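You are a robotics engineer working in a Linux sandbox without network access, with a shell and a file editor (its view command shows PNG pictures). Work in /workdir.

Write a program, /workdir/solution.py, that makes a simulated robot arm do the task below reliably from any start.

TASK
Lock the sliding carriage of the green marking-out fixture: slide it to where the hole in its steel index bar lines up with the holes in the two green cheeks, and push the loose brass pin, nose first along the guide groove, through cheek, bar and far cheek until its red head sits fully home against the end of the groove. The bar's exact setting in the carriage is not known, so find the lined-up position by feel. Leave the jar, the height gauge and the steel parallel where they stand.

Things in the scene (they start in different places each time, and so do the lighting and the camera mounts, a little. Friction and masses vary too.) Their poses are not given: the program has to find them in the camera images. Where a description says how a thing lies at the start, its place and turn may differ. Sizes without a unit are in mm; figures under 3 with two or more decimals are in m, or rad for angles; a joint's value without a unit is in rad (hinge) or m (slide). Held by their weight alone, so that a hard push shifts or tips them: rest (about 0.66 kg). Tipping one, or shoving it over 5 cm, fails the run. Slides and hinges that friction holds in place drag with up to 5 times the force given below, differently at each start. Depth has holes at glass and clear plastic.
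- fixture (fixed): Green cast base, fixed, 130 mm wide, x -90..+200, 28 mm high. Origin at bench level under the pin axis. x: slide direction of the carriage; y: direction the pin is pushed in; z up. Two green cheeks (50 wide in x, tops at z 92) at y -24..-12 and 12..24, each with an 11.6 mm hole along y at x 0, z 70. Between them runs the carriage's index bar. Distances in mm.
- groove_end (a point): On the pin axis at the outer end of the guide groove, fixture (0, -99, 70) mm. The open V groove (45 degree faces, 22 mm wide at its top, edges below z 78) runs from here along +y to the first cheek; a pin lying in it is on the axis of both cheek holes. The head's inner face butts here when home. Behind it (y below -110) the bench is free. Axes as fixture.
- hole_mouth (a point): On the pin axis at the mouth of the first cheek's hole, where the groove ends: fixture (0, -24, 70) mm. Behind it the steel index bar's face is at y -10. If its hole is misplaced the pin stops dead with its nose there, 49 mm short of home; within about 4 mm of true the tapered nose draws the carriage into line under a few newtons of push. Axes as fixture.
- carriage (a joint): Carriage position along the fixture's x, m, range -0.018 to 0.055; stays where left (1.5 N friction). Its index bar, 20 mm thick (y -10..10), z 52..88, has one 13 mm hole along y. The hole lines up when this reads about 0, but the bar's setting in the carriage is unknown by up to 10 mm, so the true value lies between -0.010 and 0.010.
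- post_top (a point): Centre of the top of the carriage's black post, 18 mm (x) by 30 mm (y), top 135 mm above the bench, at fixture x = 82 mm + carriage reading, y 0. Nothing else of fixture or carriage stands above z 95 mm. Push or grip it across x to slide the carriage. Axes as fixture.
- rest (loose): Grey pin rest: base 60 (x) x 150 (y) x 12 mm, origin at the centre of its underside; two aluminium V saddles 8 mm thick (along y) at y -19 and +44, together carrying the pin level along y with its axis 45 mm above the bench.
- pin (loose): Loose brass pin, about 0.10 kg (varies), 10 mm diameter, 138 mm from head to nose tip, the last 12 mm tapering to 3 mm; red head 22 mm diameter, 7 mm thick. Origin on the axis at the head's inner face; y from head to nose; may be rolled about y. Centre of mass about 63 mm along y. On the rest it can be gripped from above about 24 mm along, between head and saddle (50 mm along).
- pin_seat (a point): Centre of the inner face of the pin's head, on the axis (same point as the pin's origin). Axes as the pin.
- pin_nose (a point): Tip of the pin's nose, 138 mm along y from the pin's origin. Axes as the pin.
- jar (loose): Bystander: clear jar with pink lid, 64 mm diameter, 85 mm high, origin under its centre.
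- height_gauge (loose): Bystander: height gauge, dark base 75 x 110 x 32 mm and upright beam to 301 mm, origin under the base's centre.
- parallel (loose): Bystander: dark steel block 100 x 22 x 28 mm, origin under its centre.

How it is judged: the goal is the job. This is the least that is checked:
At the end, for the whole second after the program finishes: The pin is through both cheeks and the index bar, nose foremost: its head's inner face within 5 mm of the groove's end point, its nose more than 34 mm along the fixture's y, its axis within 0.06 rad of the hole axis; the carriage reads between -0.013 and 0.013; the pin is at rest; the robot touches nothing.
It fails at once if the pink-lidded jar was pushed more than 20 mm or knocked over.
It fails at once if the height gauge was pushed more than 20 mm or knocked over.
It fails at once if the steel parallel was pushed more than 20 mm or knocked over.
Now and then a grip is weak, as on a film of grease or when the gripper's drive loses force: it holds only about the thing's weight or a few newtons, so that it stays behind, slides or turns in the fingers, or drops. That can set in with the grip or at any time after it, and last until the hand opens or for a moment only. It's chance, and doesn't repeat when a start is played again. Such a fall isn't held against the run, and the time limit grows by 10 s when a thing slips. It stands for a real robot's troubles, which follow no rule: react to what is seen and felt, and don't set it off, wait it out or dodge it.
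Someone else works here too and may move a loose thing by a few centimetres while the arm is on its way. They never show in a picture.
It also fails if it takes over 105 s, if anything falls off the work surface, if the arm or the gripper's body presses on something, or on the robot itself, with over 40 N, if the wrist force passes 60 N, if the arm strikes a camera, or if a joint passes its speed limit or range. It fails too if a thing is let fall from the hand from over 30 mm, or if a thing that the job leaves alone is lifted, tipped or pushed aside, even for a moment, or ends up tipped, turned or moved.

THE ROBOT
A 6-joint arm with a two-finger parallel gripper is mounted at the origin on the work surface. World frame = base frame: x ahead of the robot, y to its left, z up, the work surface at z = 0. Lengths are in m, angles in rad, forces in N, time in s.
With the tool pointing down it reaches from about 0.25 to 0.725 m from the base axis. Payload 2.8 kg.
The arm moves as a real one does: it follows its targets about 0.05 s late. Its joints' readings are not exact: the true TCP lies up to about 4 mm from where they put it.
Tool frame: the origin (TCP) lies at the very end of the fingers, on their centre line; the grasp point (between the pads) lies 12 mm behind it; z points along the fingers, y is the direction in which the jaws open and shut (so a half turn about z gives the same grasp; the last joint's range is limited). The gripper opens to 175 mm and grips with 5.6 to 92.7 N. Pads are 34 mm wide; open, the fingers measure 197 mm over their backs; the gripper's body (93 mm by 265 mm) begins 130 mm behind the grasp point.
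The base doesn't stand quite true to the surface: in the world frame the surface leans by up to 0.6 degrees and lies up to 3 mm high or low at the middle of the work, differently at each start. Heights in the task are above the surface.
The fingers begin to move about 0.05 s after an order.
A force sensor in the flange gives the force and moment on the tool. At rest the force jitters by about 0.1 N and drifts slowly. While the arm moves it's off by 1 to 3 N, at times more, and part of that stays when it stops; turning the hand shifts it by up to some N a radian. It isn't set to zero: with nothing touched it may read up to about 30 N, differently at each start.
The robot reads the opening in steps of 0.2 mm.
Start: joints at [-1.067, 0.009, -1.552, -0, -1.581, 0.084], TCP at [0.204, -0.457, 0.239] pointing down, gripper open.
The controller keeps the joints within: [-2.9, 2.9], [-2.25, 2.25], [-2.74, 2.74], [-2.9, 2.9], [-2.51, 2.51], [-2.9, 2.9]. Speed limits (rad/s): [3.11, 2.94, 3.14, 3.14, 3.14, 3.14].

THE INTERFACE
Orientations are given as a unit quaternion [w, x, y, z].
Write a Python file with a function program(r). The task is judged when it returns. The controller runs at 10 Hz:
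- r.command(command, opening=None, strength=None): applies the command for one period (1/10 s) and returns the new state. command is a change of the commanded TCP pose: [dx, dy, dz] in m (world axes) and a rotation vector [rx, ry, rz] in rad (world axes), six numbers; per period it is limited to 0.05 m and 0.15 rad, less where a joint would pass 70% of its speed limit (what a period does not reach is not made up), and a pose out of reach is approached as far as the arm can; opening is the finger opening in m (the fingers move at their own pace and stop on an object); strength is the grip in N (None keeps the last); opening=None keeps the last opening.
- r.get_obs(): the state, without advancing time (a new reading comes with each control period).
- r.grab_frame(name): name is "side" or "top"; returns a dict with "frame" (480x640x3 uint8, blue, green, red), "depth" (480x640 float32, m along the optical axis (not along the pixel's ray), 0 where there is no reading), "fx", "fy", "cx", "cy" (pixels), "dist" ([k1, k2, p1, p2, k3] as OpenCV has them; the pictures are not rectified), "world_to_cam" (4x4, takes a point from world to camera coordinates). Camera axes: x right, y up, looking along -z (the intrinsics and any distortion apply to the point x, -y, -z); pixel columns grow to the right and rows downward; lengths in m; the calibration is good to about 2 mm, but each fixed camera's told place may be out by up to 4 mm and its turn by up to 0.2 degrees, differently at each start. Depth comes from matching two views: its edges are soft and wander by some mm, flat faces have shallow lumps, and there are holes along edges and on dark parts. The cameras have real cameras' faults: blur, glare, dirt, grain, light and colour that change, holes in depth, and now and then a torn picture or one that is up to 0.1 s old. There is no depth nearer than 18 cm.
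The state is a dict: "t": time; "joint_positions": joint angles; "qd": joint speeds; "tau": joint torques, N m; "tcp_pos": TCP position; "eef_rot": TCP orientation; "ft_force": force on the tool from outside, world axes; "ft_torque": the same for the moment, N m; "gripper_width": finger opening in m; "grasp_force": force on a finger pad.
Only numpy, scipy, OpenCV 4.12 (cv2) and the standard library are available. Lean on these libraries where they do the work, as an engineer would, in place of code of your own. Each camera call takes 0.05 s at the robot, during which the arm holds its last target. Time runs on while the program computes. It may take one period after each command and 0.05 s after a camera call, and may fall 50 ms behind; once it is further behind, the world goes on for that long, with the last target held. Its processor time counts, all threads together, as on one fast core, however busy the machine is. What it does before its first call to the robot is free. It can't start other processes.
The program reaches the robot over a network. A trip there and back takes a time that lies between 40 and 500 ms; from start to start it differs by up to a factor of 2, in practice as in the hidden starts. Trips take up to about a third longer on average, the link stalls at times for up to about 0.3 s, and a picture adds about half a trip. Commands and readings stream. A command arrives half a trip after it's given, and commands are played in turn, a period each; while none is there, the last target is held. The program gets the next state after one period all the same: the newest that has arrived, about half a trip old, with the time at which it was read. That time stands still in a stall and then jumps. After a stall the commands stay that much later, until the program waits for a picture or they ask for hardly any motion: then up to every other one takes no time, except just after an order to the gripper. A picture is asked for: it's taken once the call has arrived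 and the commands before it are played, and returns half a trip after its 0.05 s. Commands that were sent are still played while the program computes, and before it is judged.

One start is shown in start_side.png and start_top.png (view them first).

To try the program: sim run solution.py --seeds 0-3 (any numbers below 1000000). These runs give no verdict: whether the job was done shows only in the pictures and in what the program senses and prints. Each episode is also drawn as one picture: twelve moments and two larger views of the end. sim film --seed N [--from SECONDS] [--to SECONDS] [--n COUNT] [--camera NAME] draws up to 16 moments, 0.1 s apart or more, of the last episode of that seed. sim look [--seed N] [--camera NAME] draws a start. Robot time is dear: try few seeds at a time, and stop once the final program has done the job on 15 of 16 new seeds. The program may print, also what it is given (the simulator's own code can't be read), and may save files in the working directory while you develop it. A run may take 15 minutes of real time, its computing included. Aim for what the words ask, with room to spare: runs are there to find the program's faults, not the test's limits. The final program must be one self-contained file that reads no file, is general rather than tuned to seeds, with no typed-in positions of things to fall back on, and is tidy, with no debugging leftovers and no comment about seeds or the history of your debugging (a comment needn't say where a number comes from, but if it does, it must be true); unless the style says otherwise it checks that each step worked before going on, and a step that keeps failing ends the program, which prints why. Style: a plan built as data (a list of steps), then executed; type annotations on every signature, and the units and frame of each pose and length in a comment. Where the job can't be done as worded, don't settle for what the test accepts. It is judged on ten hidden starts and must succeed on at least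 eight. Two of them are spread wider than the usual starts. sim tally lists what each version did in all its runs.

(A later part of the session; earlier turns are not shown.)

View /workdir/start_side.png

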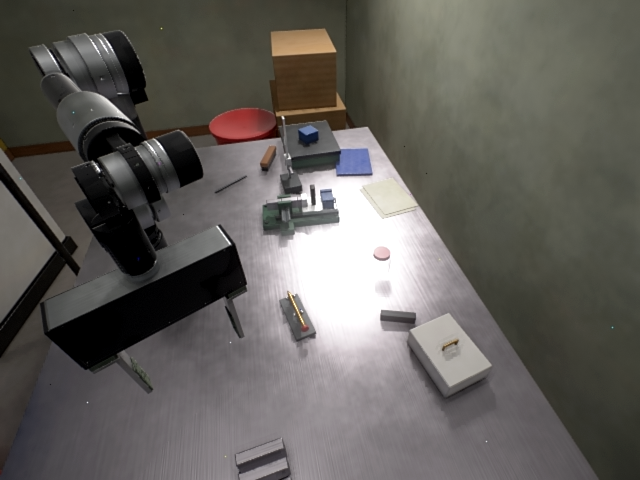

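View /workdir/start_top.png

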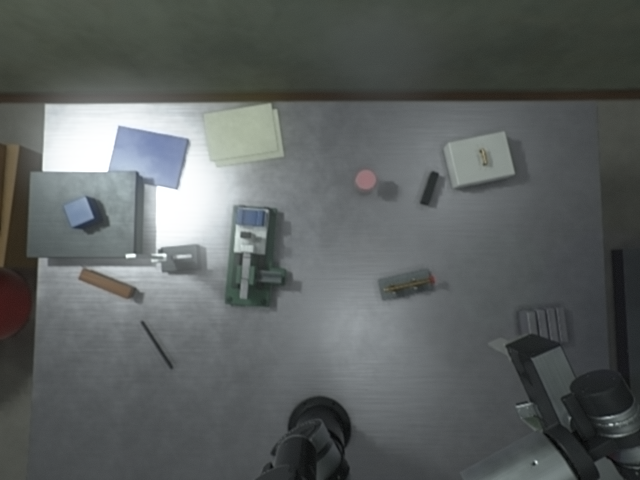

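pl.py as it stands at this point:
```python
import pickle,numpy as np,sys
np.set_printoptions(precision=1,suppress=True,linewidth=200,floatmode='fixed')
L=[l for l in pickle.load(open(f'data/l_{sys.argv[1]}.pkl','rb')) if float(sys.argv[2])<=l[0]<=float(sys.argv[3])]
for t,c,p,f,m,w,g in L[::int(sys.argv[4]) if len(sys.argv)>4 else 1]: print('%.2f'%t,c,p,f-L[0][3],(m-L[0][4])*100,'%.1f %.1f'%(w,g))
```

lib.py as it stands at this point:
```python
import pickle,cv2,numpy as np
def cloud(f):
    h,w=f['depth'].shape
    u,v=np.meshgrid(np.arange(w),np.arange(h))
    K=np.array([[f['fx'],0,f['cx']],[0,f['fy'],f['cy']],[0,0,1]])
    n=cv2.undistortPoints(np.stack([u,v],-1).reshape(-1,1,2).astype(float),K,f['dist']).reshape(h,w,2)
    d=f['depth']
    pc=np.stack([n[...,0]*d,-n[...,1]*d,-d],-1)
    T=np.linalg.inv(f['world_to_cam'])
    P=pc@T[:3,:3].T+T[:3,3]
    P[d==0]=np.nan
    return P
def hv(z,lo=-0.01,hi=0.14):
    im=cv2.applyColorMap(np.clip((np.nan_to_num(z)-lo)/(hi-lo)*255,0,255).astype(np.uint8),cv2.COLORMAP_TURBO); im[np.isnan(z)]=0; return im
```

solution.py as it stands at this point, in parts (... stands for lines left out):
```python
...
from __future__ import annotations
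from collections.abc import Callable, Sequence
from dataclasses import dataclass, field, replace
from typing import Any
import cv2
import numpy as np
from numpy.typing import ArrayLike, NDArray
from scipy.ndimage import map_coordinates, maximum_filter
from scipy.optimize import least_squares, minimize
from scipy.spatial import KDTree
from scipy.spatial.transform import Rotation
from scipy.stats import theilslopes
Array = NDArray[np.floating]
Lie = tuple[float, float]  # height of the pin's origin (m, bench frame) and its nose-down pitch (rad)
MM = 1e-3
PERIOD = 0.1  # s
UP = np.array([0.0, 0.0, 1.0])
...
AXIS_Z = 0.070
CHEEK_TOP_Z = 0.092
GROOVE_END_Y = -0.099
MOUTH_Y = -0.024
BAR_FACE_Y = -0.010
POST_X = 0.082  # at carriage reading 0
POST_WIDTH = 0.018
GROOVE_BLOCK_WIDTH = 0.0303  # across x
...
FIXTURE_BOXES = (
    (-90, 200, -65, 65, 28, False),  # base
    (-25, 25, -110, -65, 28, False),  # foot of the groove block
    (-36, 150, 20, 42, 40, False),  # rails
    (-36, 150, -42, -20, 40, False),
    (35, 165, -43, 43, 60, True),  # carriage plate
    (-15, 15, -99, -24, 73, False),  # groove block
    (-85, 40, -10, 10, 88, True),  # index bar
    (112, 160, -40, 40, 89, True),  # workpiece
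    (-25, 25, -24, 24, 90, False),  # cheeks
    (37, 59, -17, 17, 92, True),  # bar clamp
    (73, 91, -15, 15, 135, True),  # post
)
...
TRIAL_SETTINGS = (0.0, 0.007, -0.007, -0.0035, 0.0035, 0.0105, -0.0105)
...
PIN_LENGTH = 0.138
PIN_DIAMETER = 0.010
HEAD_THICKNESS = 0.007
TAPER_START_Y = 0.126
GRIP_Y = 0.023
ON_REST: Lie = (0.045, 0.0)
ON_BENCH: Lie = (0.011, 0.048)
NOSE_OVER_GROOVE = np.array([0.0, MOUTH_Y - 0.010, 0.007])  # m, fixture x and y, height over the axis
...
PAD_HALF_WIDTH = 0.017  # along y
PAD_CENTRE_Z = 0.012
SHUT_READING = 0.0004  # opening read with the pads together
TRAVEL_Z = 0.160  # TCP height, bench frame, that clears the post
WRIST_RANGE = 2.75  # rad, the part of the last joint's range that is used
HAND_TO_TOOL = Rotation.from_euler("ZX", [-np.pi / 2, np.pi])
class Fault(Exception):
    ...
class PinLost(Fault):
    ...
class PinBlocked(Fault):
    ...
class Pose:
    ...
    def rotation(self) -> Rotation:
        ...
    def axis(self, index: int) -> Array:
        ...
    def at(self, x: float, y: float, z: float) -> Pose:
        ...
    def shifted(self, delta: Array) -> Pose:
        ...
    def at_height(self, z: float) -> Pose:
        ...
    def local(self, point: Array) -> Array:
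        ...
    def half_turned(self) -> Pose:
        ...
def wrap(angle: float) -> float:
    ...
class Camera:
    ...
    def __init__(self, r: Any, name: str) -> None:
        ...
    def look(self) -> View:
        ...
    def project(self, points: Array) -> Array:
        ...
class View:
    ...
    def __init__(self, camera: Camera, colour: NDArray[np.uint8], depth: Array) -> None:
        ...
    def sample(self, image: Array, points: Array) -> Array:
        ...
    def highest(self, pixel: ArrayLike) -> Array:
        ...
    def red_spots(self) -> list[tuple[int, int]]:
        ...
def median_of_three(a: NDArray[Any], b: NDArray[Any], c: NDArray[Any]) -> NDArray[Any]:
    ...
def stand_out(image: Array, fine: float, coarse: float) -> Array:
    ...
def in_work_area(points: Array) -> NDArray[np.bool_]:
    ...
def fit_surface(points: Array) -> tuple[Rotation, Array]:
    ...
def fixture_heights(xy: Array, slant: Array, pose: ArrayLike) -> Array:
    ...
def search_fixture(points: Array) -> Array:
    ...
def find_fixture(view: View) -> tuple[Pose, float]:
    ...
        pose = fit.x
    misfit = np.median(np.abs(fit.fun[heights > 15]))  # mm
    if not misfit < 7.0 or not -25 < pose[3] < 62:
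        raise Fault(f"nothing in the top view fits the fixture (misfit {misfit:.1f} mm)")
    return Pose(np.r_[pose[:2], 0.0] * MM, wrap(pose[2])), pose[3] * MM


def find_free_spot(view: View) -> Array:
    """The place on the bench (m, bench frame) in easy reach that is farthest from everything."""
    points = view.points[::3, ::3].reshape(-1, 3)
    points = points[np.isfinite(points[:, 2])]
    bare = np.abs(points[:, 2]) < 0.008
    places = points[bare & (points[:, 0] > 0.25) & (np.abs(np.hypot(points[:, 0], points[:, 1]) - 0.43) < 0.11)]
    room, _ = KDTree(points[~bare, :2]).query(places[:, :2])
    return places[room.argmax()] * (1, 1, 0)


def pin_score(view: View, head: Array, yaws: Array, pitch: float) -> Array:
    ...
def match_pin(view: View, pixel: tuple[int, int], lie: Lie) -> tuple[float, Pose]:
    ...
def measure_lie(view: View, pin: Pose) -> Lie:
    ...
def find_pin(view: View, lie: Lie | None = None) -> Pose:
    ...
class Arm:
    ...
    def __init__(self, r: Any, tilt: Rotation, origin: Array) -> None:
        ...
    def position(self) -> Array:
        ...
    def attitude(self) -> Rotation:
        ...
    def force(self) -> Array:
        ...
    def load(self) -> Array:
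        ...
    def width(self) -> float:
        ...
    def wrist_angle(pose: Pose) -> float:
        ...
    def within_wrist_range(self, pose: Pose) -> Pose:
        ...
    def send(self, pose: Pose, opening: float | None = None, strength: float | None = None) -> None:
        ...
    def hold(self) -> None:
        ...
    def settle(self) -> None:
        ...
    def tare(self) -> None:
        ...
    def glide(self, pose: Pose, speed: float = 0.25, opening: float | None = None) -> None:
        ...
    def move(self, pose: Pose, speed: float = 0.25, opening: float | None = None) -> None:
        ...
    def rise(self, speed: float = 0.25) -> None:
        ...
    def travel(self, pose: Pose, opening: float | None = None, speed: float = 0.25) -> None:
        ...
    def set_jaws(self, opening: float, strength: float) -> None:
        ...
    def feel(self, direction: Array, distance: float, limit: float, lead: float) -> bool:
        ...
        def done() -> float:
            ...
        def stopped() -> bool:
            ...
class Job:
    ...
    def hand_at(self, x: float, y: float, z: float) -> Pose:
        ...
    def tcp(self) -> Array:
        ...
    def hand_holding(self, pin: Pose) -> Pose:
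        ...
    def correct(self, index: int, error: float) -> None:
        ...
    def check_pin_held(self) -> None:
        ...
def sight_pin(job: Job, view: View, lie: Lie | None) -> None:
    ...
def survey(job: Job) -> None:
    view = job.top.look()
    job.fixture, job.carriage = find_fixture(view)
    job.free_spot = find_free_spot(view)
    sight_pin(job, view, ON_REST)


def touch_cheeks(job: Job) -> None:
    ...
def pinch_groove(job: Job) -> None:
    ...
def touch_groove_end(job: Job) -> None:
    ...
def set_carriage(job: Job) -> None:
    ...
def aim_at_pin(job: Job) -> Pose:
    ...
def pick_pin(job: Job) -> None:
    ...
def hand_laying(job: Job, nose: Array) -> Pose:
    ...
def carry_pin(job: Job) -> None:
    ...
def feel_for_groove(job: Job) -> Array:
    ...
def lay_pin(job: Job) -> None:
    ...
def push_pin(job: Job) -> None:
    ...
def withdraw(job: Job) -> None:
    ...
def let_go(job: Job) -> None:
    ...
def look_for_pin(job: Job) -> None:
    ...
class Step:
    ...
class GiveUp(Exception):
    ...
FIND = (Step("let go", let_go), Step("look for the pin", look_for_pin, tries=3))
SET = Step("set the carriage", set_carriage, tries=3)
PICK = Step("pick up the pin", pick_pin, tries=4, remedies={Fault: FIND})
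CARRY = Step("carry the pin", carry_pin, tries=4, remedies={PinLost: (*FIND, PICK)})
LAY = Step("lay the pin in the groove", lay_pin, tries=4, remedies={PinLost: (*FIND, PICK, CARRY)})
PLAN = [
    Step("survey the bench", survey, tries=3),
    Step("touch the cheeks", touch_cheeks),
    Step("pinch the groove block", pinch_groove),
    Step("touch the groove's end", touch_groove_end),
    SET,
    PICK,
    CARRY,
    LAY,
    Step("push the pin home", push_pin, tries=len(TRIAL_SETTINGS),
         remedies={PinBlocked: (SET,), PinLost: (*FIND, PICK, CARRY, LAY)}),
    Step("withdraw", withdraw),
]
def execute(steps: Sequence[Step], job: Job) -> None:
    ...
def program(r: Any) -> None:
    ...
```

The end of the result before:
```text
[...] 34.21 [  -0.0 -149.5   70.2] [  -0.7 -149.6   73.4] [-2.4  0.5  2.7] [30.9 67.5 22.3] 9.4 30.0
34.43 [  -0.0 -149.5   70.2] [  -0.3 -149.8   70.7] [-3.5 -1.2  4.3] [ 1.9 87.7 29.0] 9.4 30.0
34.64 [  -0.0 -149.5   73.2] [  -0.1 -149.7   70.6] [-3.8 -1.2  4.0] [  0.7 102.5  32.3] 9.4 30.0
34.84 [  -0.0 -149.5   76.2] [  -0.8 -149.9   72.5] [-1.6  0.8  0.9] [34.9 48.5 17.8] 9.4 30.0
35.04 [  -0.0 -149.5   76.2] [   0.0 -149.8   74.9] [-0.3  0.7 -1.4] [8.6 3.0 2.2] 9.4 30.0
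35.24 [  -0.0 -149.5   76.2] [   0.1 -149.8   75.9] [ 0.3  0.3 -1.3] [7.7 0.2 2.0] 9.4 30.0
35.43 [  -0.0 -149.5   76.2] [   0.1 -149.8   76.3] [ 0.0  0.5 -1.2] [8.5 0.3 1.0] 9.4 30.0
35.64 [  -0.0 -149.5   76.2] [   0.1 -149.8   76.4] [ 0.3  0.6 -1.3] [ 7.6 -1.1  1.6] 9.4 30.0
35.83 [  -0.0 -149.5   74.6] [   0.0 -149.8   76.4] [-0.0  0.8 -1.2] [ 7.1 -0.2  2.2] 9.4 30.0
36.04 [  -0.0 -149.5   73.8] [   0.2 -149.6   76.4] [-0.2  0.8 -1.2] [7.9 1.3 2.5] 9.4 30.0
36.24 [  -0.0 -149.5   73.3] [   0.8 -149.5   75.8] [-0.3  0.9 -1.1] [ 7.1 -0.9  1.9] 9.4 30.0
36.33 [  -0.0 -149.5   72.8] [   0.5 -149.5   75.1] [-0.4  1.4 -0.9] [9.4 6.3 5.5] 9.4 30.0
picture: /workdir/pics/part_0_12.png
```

```bash
cd /workdir; python3 - <<'E'
s=open('solution.py').read()
def rep(a,b,n=1):
    global s
    assert s.count(a)>=1,a
    s=s.replace(a,b) if n==0 else s.replace(a,b,n)
rep('''def find_free_spot(view: View) -> Array:
    """The place on the bench (m, bench frame) in easy reach that is farthest from everything."""''','''def find_free_spot(view: View, near: Array) -> Array:
    """A place on the bench with room for pin and fingers, close to near; both m, bench frame."""''')
rep("    return places[room.argmax()] * (1, 1, 0)","    merit = np.minimum(room, 0.12) - 0.15 * np.linalg.norm(places - near, axis=1)\n    return places[merit.argmax()] * (1, 1, 0)")
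rep("find_free_spot(view)\n","find_free_spot(view, job.fixture.at(0, -0.2, 0).p)\n")
open('solution.py','w').write(s)
E
cat > inj.py <<'E'

_I={'n':0}
def inject(job, opening, strength):
    if _I['n']==0:
        if not job.lifted: return opening, strength
        t=job.tcp(); d=np.hypot(t[0],t[1]+0.15)
        go={'A':True,'B':t[2]>0.15 and d<0.15,'C':d<0.01 and t[2]<0.13,'D':d<0.01 and t[2]<0.068,'E':t[2]>0.13,'F':t[2]>0.07}[MODE]
        if not go: return opening, strength
        print('INJECT',MODE,job.arm.obs['t'])
    _I['n']+=1
    if MODE=='E': return (0.0103,5.6) if _I['n']<8 else (0.,30.) if _I['n']==8 else (opening,strength)
    if _I['n']<(12 if MODE=='A' else 5): return 0.016,30.
    if _I['n']==(12 if MODE=='A' else 5): return 0.,30.
    return opening,strength
E
cat > ri.sh <<'E'
(cat solution.py hook.py inj.py; echo "MODE='$1'") > dev_$1.py; sim run dev_$1.py --seeds $2 | grep -v -e 'DBG pinch' -e 'touch the' -e 'pinch the' -e offset
E
sh ri.sh B 14; sh ri.sh C 15; sh ri.sh E 16; sh ri.sh F 17
```

```text
seed 14: stopped at 43.01 s: the force at the wrist passed 60 N (43.01 s, 0.76 s of it while the program computed)
  peaks (forces smoothed over 0.04 s; joint_speed as a share of its limit): {'wrist_N': 69.92, 'joint_speed': 0.44}
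  printed:
      0.5 s  survey the bench: done
       fixture [588.4  18.2   0. ] 0.218 37.5 pin [ 643.  -265.4   45. ] 0.628 0.0 side [0.9 2.3 0. ] free [ 0.42 -0.15  0.  ]
     20.7 s  set the carriage: done
    DBG seen 0.2 -0.022
     30.1 s  pick up the pin: done
       fixture [588.4  18.2   0. ] 0.218 -0.3 pin [ 643.  -265.4   45. ] 0.628 0.0 side [0.9 2.3 0. ] free [ 0.42 -0.15  0.  ]
    INJECT B 31.0083
     32.5 s  carry the pin: the fingers are 0.0 mm apart: they don't hold the shaft
     33.1 s  let go: done
     35.7 s  look for the pin: done
       fixture [588.4  18.2   0. ] 0.218 -0.3 pin [ 687.3 -213.6   11. ] 0.11 0.048 side [-1.   2.7  0. ] free [ 0.42 -0.15  0.  ]
    DBG seen 0.0 -0.013
    tag 58_1
seed 14 drawn, picture: /workdir/pics/film_20_14.png
1 run
seed 15: ran (78.65 s, 0.81 s of it while the program computed)
  peaks (forces smoothed over 0.04 s; joint_speed as a share of its limit): {'wrist_N': 25.3, 'joint_speed': 0.61}
  printed:
      0.4 s  survey the bench: done
       fixture [463.2  72.    0. ] -0.277 34.9 pin [ 437.6 -394.5   45. ] 0.036 0.0 side [3.3 0.8 0. ] free [ 0.38 -0.14 -0.  ]
     21.3 s  set the carriage: done
    DBG seen 0.1 -0.029
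     30.9 s  pick up the pin: done
       fixture [463.2  72.    0. ] -0.277 0.2 pin [ 437.6 -394.5   45. ] 0.036 0.0 side [3.3 0.8 0. ] free [ 0.38 -0.14 -0.  ]
     33.7 s  carry the pin: done
    INJECT C 34.475
     35.3 s  lay the pin in the groove: the fingers are 2.7 mm apart: they don't hold the shaft
     35.5 s  let go: done
     38.3 s  look for the pin: done
       fixture [463.2  72.    0. ] -0.277 0.2 pin [ 367.7 -163.9   11. ] -0.341 0.048 side [0.5 1.1 0. ] free [ 0.38 -0.14 -0.  ]
    DBG seen 0.0 0.004
     49.3 s  pick up the pin: done
       fixture [463.2  72.    0. ] -0.277 0.2 pin [ 367.7 -163.9   11. ] -0.341 0.048 side [0.5 1.1 0. ] free [ 0.38 -0.14 -0.  ]
     51.4 s  carry the pin: done
    DBG lay -0.06 [-2.3  0.4  3.1]
    DBG nose True -10.07 [  0.1 -10.7   1.4]
     58.8 s  lay the pin in the groove: done
    DBG push 47.18
     62.8 s  push the pin home: the pin stops 47 mm short with the carriage at 0.2 mm
     67.6 s  set the carriage: done
    DBG push -0.15
     76.1 s  push the pin home: done
     77.2 s  withdraw: done
    The pin is home and the carriage is locked.
    tag 46_7
seed 15 drawn, picture: /workdir/pics/film_21_15.png
1 run
seed 16: ran (77.76 s, 0.9 s of it while the program computed)
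  peaks (forces smoothed over 0.04 s; joint_speed as a share of its limit): {'wrist_N': 27.02, 'joint_speed': 0.54}
  printed:
      0.5 s  survey the bench: done
       fixture [429.1 212.3   0. ] -0.093 36.3 pin [ 600.1 -279.8   45. ] 0.605 0.0 side [-2.9 -1.5  0. ] free [ 0.41 -0.02  0.  ]
     21.6 s  set the carriage: done
    DBG seen 0.7 -0.026
     31.2 s  pick up the pin: done
       fixture [429.1 212.3   0. ] -0.093 0.4 pin [ 600.1 -279.8   45. ] 0.605 0.0 side [-2.9 -1.5  0. ] free [ 0.41 -0.02  0.  ]
    INJECT E 32.0
     34.3 s  carry the pin: the fingers are 0.0 mm apart: they don't hold the shaft
     34.9 s  let go: done
     37.3 s  look for the pin: done
       fixture [429.1 212.3   0. ] -0.093 0.4 pin [ 651.3 -368.6   10.2] 0.597 -0.078 side [-3.6 -3.9  0. ] free [ 0.41 -0.02  0.  ]
    DBG seen 0.1 0.006
     48.9 s  pick up the pin: done
       fixture [429.1 212.3   0. ] -0.093 0.4 pin [ 651.3 -368.6   10.2] 0.597 -0.078 side [-3.6 -3.9  0. ] free [ 0.41 -0.02  0.  ]
     52.7 s  carry the pin: done
    DBG lay 2.08 [-2.2 -0.6  3. ]
    DBG nose True -10.66 [ -0.2 -12.3   2.4]
     59.2 s  lay the pin in the groove: done
    DBG push 47.84
     62.9 s  push the pin home: the pin stops 48 mm short with the carriage at 0.4 mm
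     67.2 s  set the carriage: done
    DBG push -0.11
     75.2 s  push the pin home: done
     76.3 s  withdraw: done
    The pin is home and the carriage is locked.
    tag 42_21
seed 16 drawn, picture: /workdir/pics/film_22_16.png
1 run
seed 17: ran (67.58 s, 0.83 s of it while the program computed)
  peaks (forces smoothed over 0.04 s; joint_speed as a share of its limit): {'wrist_N': 25.22, 'joint_speed': 0.52}
  printed:
      0.5 s  survey the bench: done
       fixture [464.  118.5   0. ] -0.082 23.9 pin [ 426.1 -222.6   45. ] -0.183 0.0 side [-4.   2.7  0. ] free [ 0.3  -0.12 -0.  ]
     20.7 s  set the carriage: done
    DBG seen 0.9 0.037
     29.7 s  pick up the pin: done
       fixture [464.  118.5   0. ] -0.082 0.3 pin [ 426.1 -222.6   45. ] -0.183 0.0 side [-4.   2.7  0. ] free [ 0.3  -0.12 -0.  ]
    INJECT F 30.25
     32.2 s  carry the pin: the fingers are 0.0 mm apart: they don't hold the shaft
     32.9 s  let go: done
     35.1 s  look for the pin: done
       fixture [464.  118.5   0. ] -0.082 0.3 pin [ 408.  -326.3   11.2] -0.191 -0.054 side [-3.4  2.6  0. ] free [ 0.3  -0.12 -0.  ]
    DBG seen 0.5 0.026
     46.4 s  pick up the pin: done
       fixture [464.  118.5   0. ] -0.082 0.3 pin [ 408.  -326.3   11.2] -0.191 -0.054 side [-3.4  2.6  0. ] free [ 0.3  -0.12 -0.  ]
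     49.4 s  carry the pin: done
    DBG lay -2.13 [-1.8 -0.1  3.2]
    DBG nose False -8.95 [-0.8 -0.2  1.7]
     56.4 s  lay the pin in the groove: done
    DBG push -0.05
     64.9 s  push the pin home: done
     66.0 s  withdraw: done
    The pin is home and the carriage is locked.
    tag 46_11
seed 17 drawn, picture: /workdir/pics/film_23_17.png
1 run
```

View /workdir/pics/film_20_14.png

```bash
cd /workdir; python3 pl.py 58_1 39 44; python3 - <<'E'
import pickle,cv2,numpy as np
from lib import *
rows=[]
for tag,P0 in (('58_1',(.68,-.15)),('42_21',(.62,-.32)),('46_11',(.42,-.27))):
    fr=pickle.load(open(f'data/f_{tag}.pkl','rb'))
    row=[]
    for f in (fr[11],fr[14]):
        P=cloud(f); d=np.nan_to_num(np.hypot(P[...,0]-P0[0],P[...,1]-P0[1])+abs(P[...,2]),nan=9); y,x=np.unravel_index(d.argmin(),d.shape); s=50
        row+=[cv2.resize(f['frame'][y-s:y+s,x-s:x+s],(450,450),interpolation=cv2.INTER_CUBIC),cv2.resize(hv(P[...,2],-.01,.09)[y-s:y+s,x-s:x+s],(450,450),interpolation=cv2.INTER_NEAREST)]
    rows.append(np.hstack(row))
cv2.imwrite('o.png',np.vstack(rows))
E
```

View /workdir/o.png

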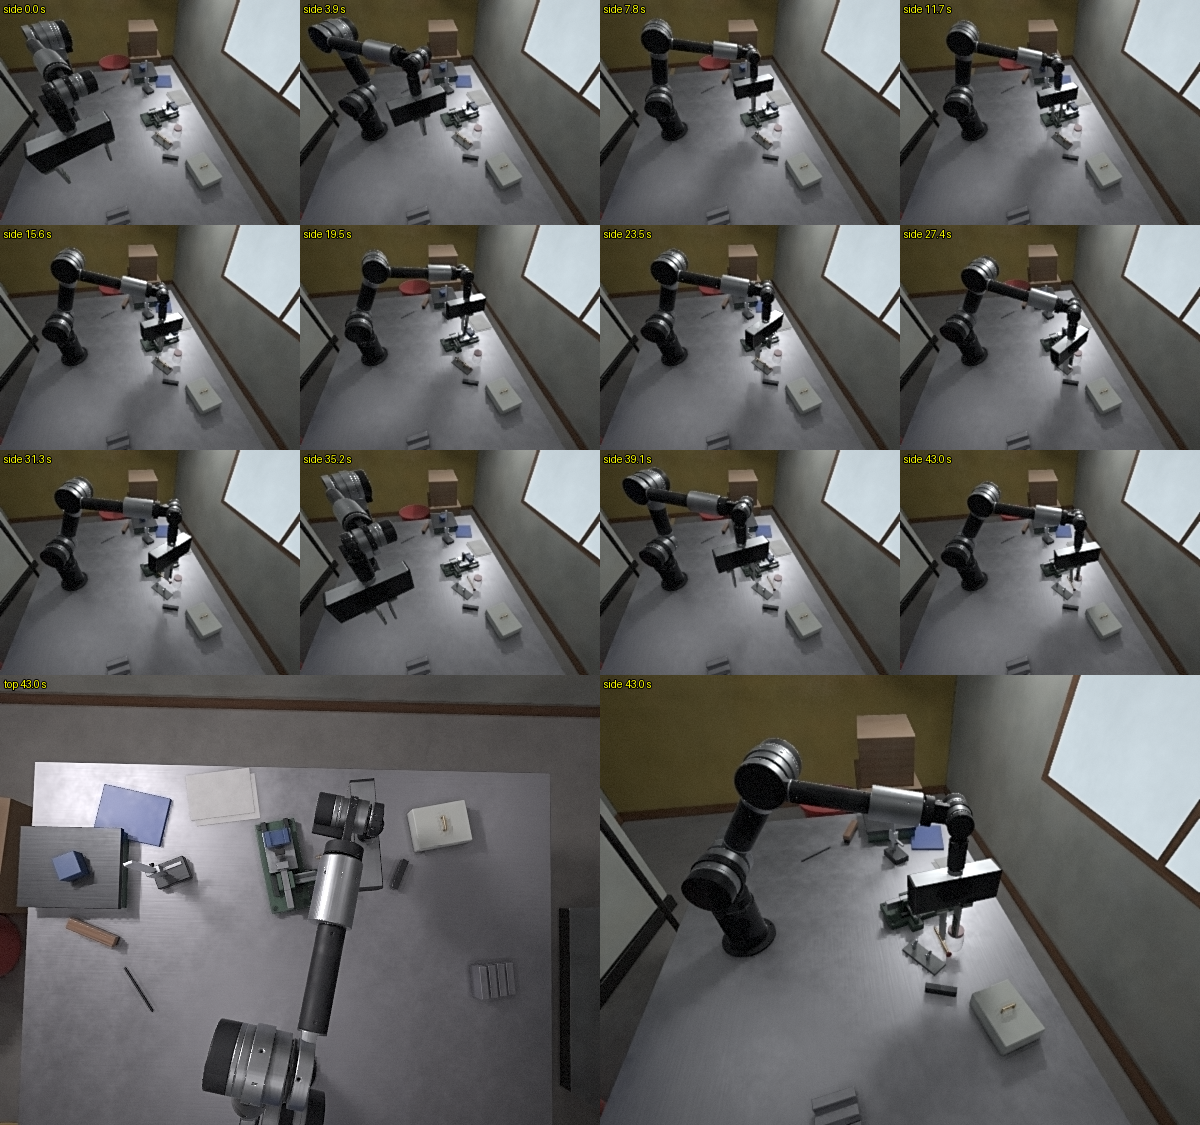

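```text
39.05 [-148.8 -240.9  191.3] [-193.4 -256.8  198.9] [0.0 0.0 0.0] [0.0 0.0 0.0] 99.9 0.0
39.16 [-115.1 -226.8  186.4] [-155.9 -240.7  193.3] [0.9 1.1 0.7] [ 3.8 -0.2  1.7] 99.9 0.0
39.25 [ -82.8 -213.2  181.7] [-124.9 -227.5  188.8] [-0.0  1.7  0.1] [ 2.3 -2.9  1.2] 99.9 0.0
39.37 [ -52.3 -200.3  177.3] [ -86.9 -211.3  183.1] [1.0 0.9 1.0] [12.6 -1.2  0.9] 99.9 0.0
39.45 [ -24.2 -188.5  173.2] [ -60.6 -200.8  179.3] [-0.3  1.6  0.2] [ 5.6 -1.8  0.6] 99.9 0.0
39.55 [   1.2 -177.8  169.5] [ -30.6 -189.1  175.0] [0.9 0.7 1.8] [ 6.2 -4.6  1.5] 99.9 0.0
39.67 [  23.3 -168.5  166.2] [  -0.4 -176.2  170.4] [1.2 1.8 0.7] [11.9 -7.5  1.5] 99.9 0.0
39.76 [  42.0 -160.6  163.5] [  20.4 -167.4  167.3] [1.4 1.7 1.0] [ 9.8 -5.9  1.9] 99.9 0.0
39.83 [  56.8 -154.4  161.4] [  35.2 -161.1  165.0] [0.5 1.3 1.8] [11.2 -5.7  4.1] 99.9 0.0
39.96 [  67.5 -149.9  159.8] [  55.3 -152.5  161.8] [0.7 2.1 1.2] [12.1 -7.8  3.3] 99.9 0.0
40.04 [  74.0 -147.1  158.8] [  65.2 -148.3  160.2] [0.3 1.5 0.8] [11.8 -4.9  2.5] 99.9 0.0
40.17 [  76.2 -146.2  158.5] [  74.3 -144.9  158.8] [0.7 1.7 0.2] [ 14.4 -10.4   3.9] 99.9 0.0
40.26 [  76.2 -146.2  153.5] [  76.6 -144.8  158.6] [0.1 2.0 1.6] [13.3 -2.5  3.2] 99.9 0.0
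40.36 [  76.2 -146.2  140.2] [  76.4 -145.2  156.9] [-0.3  2.3  2.1] [9.6 7.6 2.6] 99.9 0.0
40.45 [  76.2 -146.2  123.8] [  77.5 -145.7  147.8] [0.4 2.1 2.3] [ 9.1 -4.1  3.7] 99.9 0.0
40.56 [  76.2 -146.2  110.6] [  76.6 -145.3  129.3] [-0.0  2.1  0.3] [10.9 -3.1  3.8] 99.9 0.0
40.65 [  76.2 -146.2  105.5] [  75.8 -145.0  114.7] [0.4 1.6 0.3] [12.8 -3.0  2.5] 99.9 0.0
40.76 [  76.2 -146.2  105.5] [  75.5 -145.0  105.7] [ 0.4  1.6 -0.4] [10.4 -1.4  3.3] 99.9 0.0
40.85 [  76.2 -146.2  105.5] [  75.9 -145.2  104.9] [0.3 1.7 1.1] [ 7.9 -1.9  4.1] 99.9 0.0
40.93 [  76.2 -146.2  105.5] [  75.8 -145.4  104.9] [0.6 2.0 0.9] [10.9  0.6  3.7] 99.9 0.0
41.98 [  76.2 -146.2  105.5] [  76.2 -146.5  105.6] [0.2 1.9 0.8] [ 9.4 -1.0  2.3] 99.9 0.0
42.08 [  74.4 -151.4  105.5] [  76.0 -147.2  105.6] [0.6 3.0 0.5] [23.6 -6.0  2.9] 99.1 0.0
42.19 [  69.4 -165.7  105.5] [  73.5 -154.5  105.9] [1.2 4.4 0.4] [33.2 -8.9  4.3] 78.6 0.0
42.25 [  62.5 -185.1  105.5] [  70.6 -163.3  106.4] [0.5 3.4 0.0] [28.2 -6.8  4.7] 64.4 0.0
42.38 [  55.7 -204.6  105.5] [  62.2 -189.1  109.0] [-0.4  0.8  2.0] [8.2 1.1 4.1] 38.0 0.0
42.48 [  50.6 -218.9  105.5] [  54.9 -210.6  109.1] [-0.5  0.7  1.1] [-4.8  7.1  4.0] 34.5 0.0
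42.57 [  48.8 -224.1  105.5] [  50.9 -221.9  108.1] [-0.7 -1.3  0.9] [-16.9  10.7   3.0] 34.1 0.0
42.67 [  48.8 -224.1  102.6] [  48.8 -227.6  106.8] [ 0.0 -0.2  1.3] [-10.3   2.9   3.3] 34.1 0.0
42.79 [  48.8 -224.1   94.1] [  48.7 -227.6  104.6] [0.2 1.3 2.4] [9.2 1.7 4.3] 34.1 0.0
42.89 [  48.8 -224.1   81.4] [  49.0 -227.0   96.0] [0.5 1.0 1.9] [11.4  3.1  4.1] 34.1 0.0
```

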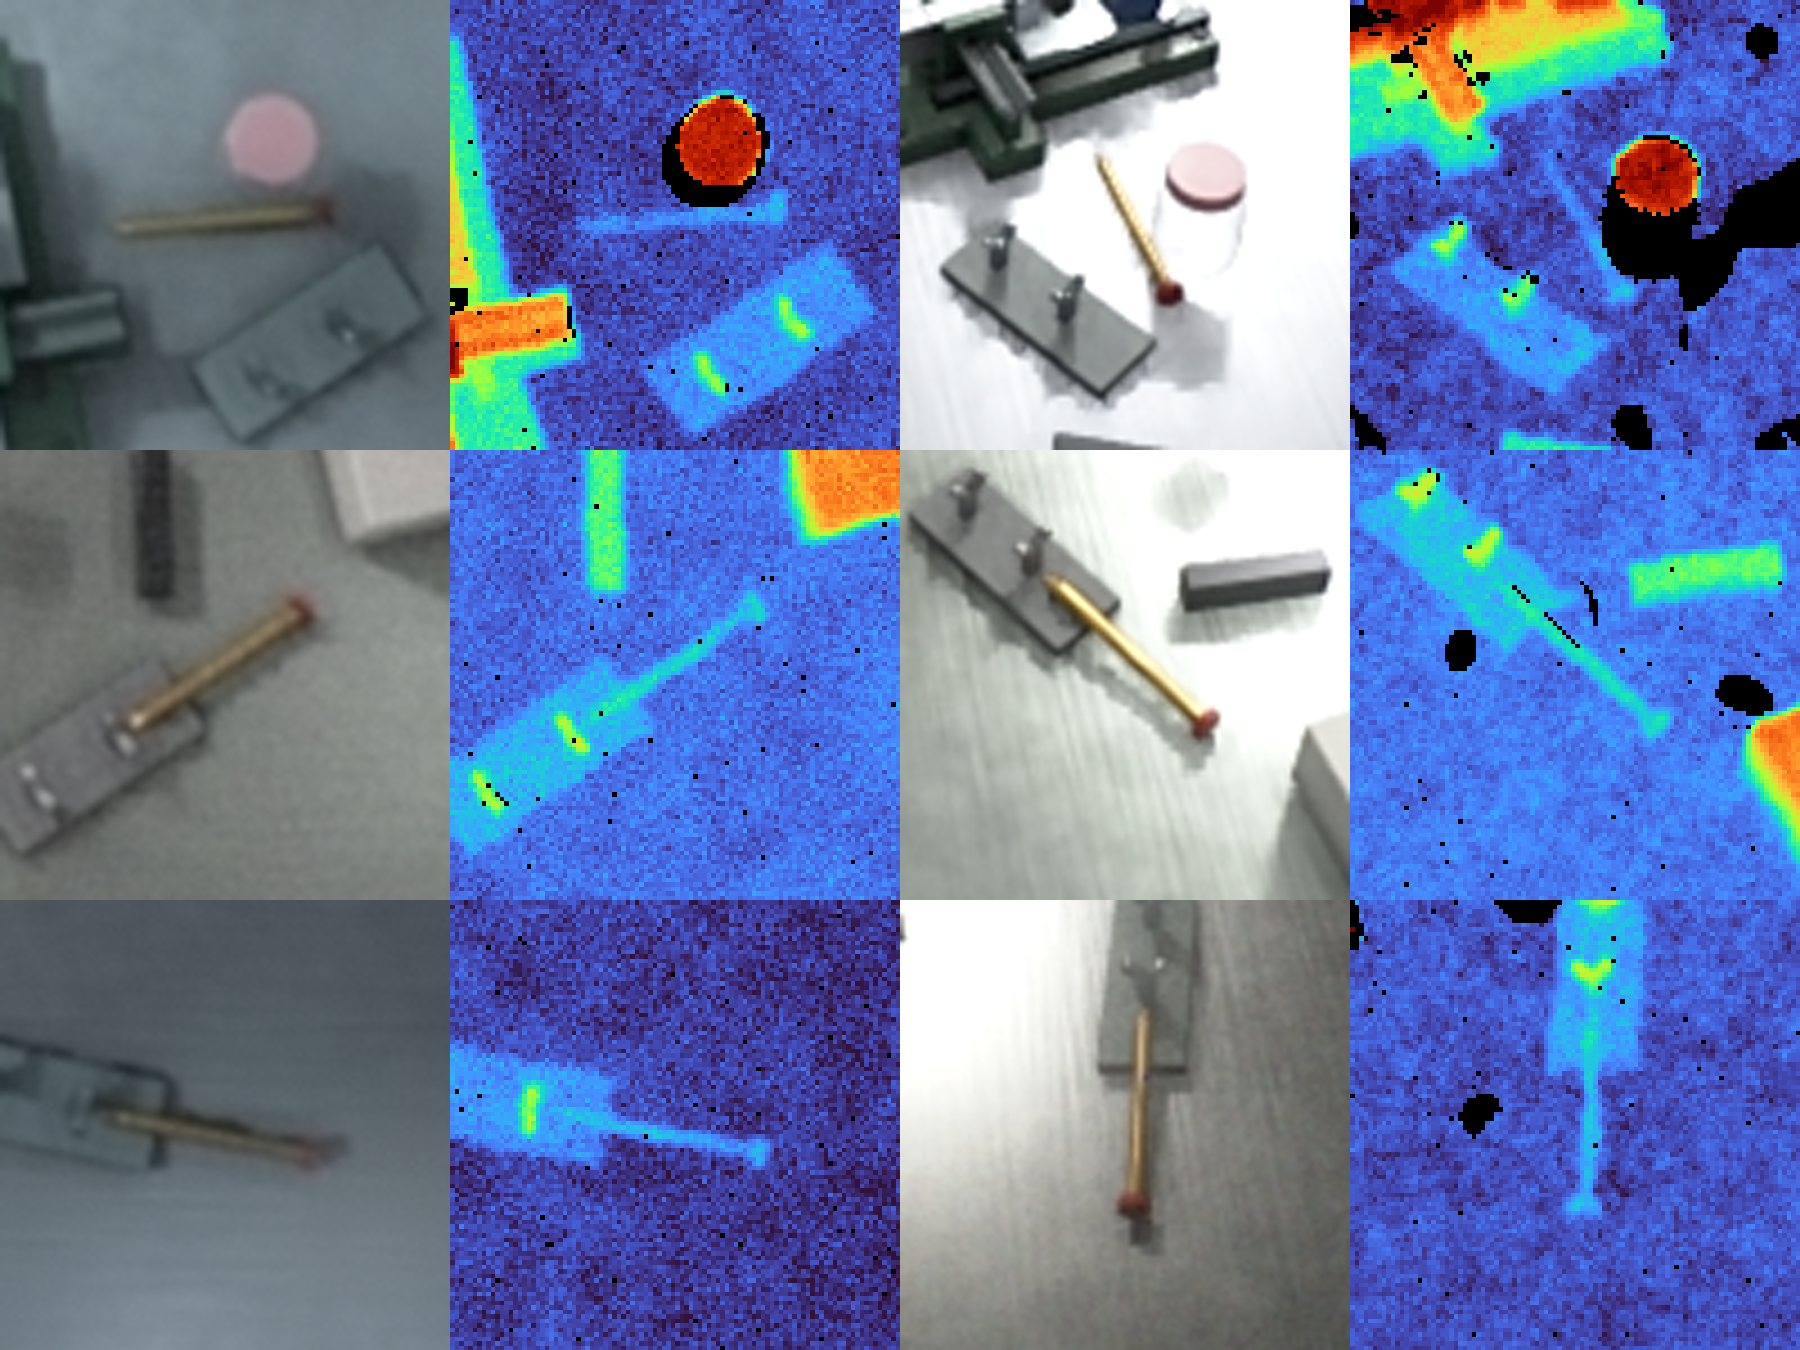

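```bash
cd /workdir; mkdir -p looks; for i in $(seq 100 147); do p=$(sim look --seed $i --camera top | awk '{print $2}'); mv $p looks/t$i.png; done; python3 - <<'E'
import cv2,numpy as np
ims=[cv2.imread(f'looks/t{i}.png')[130:370,140:500] for i in range(100,148)]
ims=[cv2.resize(i,(300,200),interpolation=cv2.INTER_AREA) for i in ims]
cv2.imwrite('o.png',np.vstack([np.hstack(ims[k:k+6]) for k in range(0,48,6)]))
E
```

View /workdir/o.png

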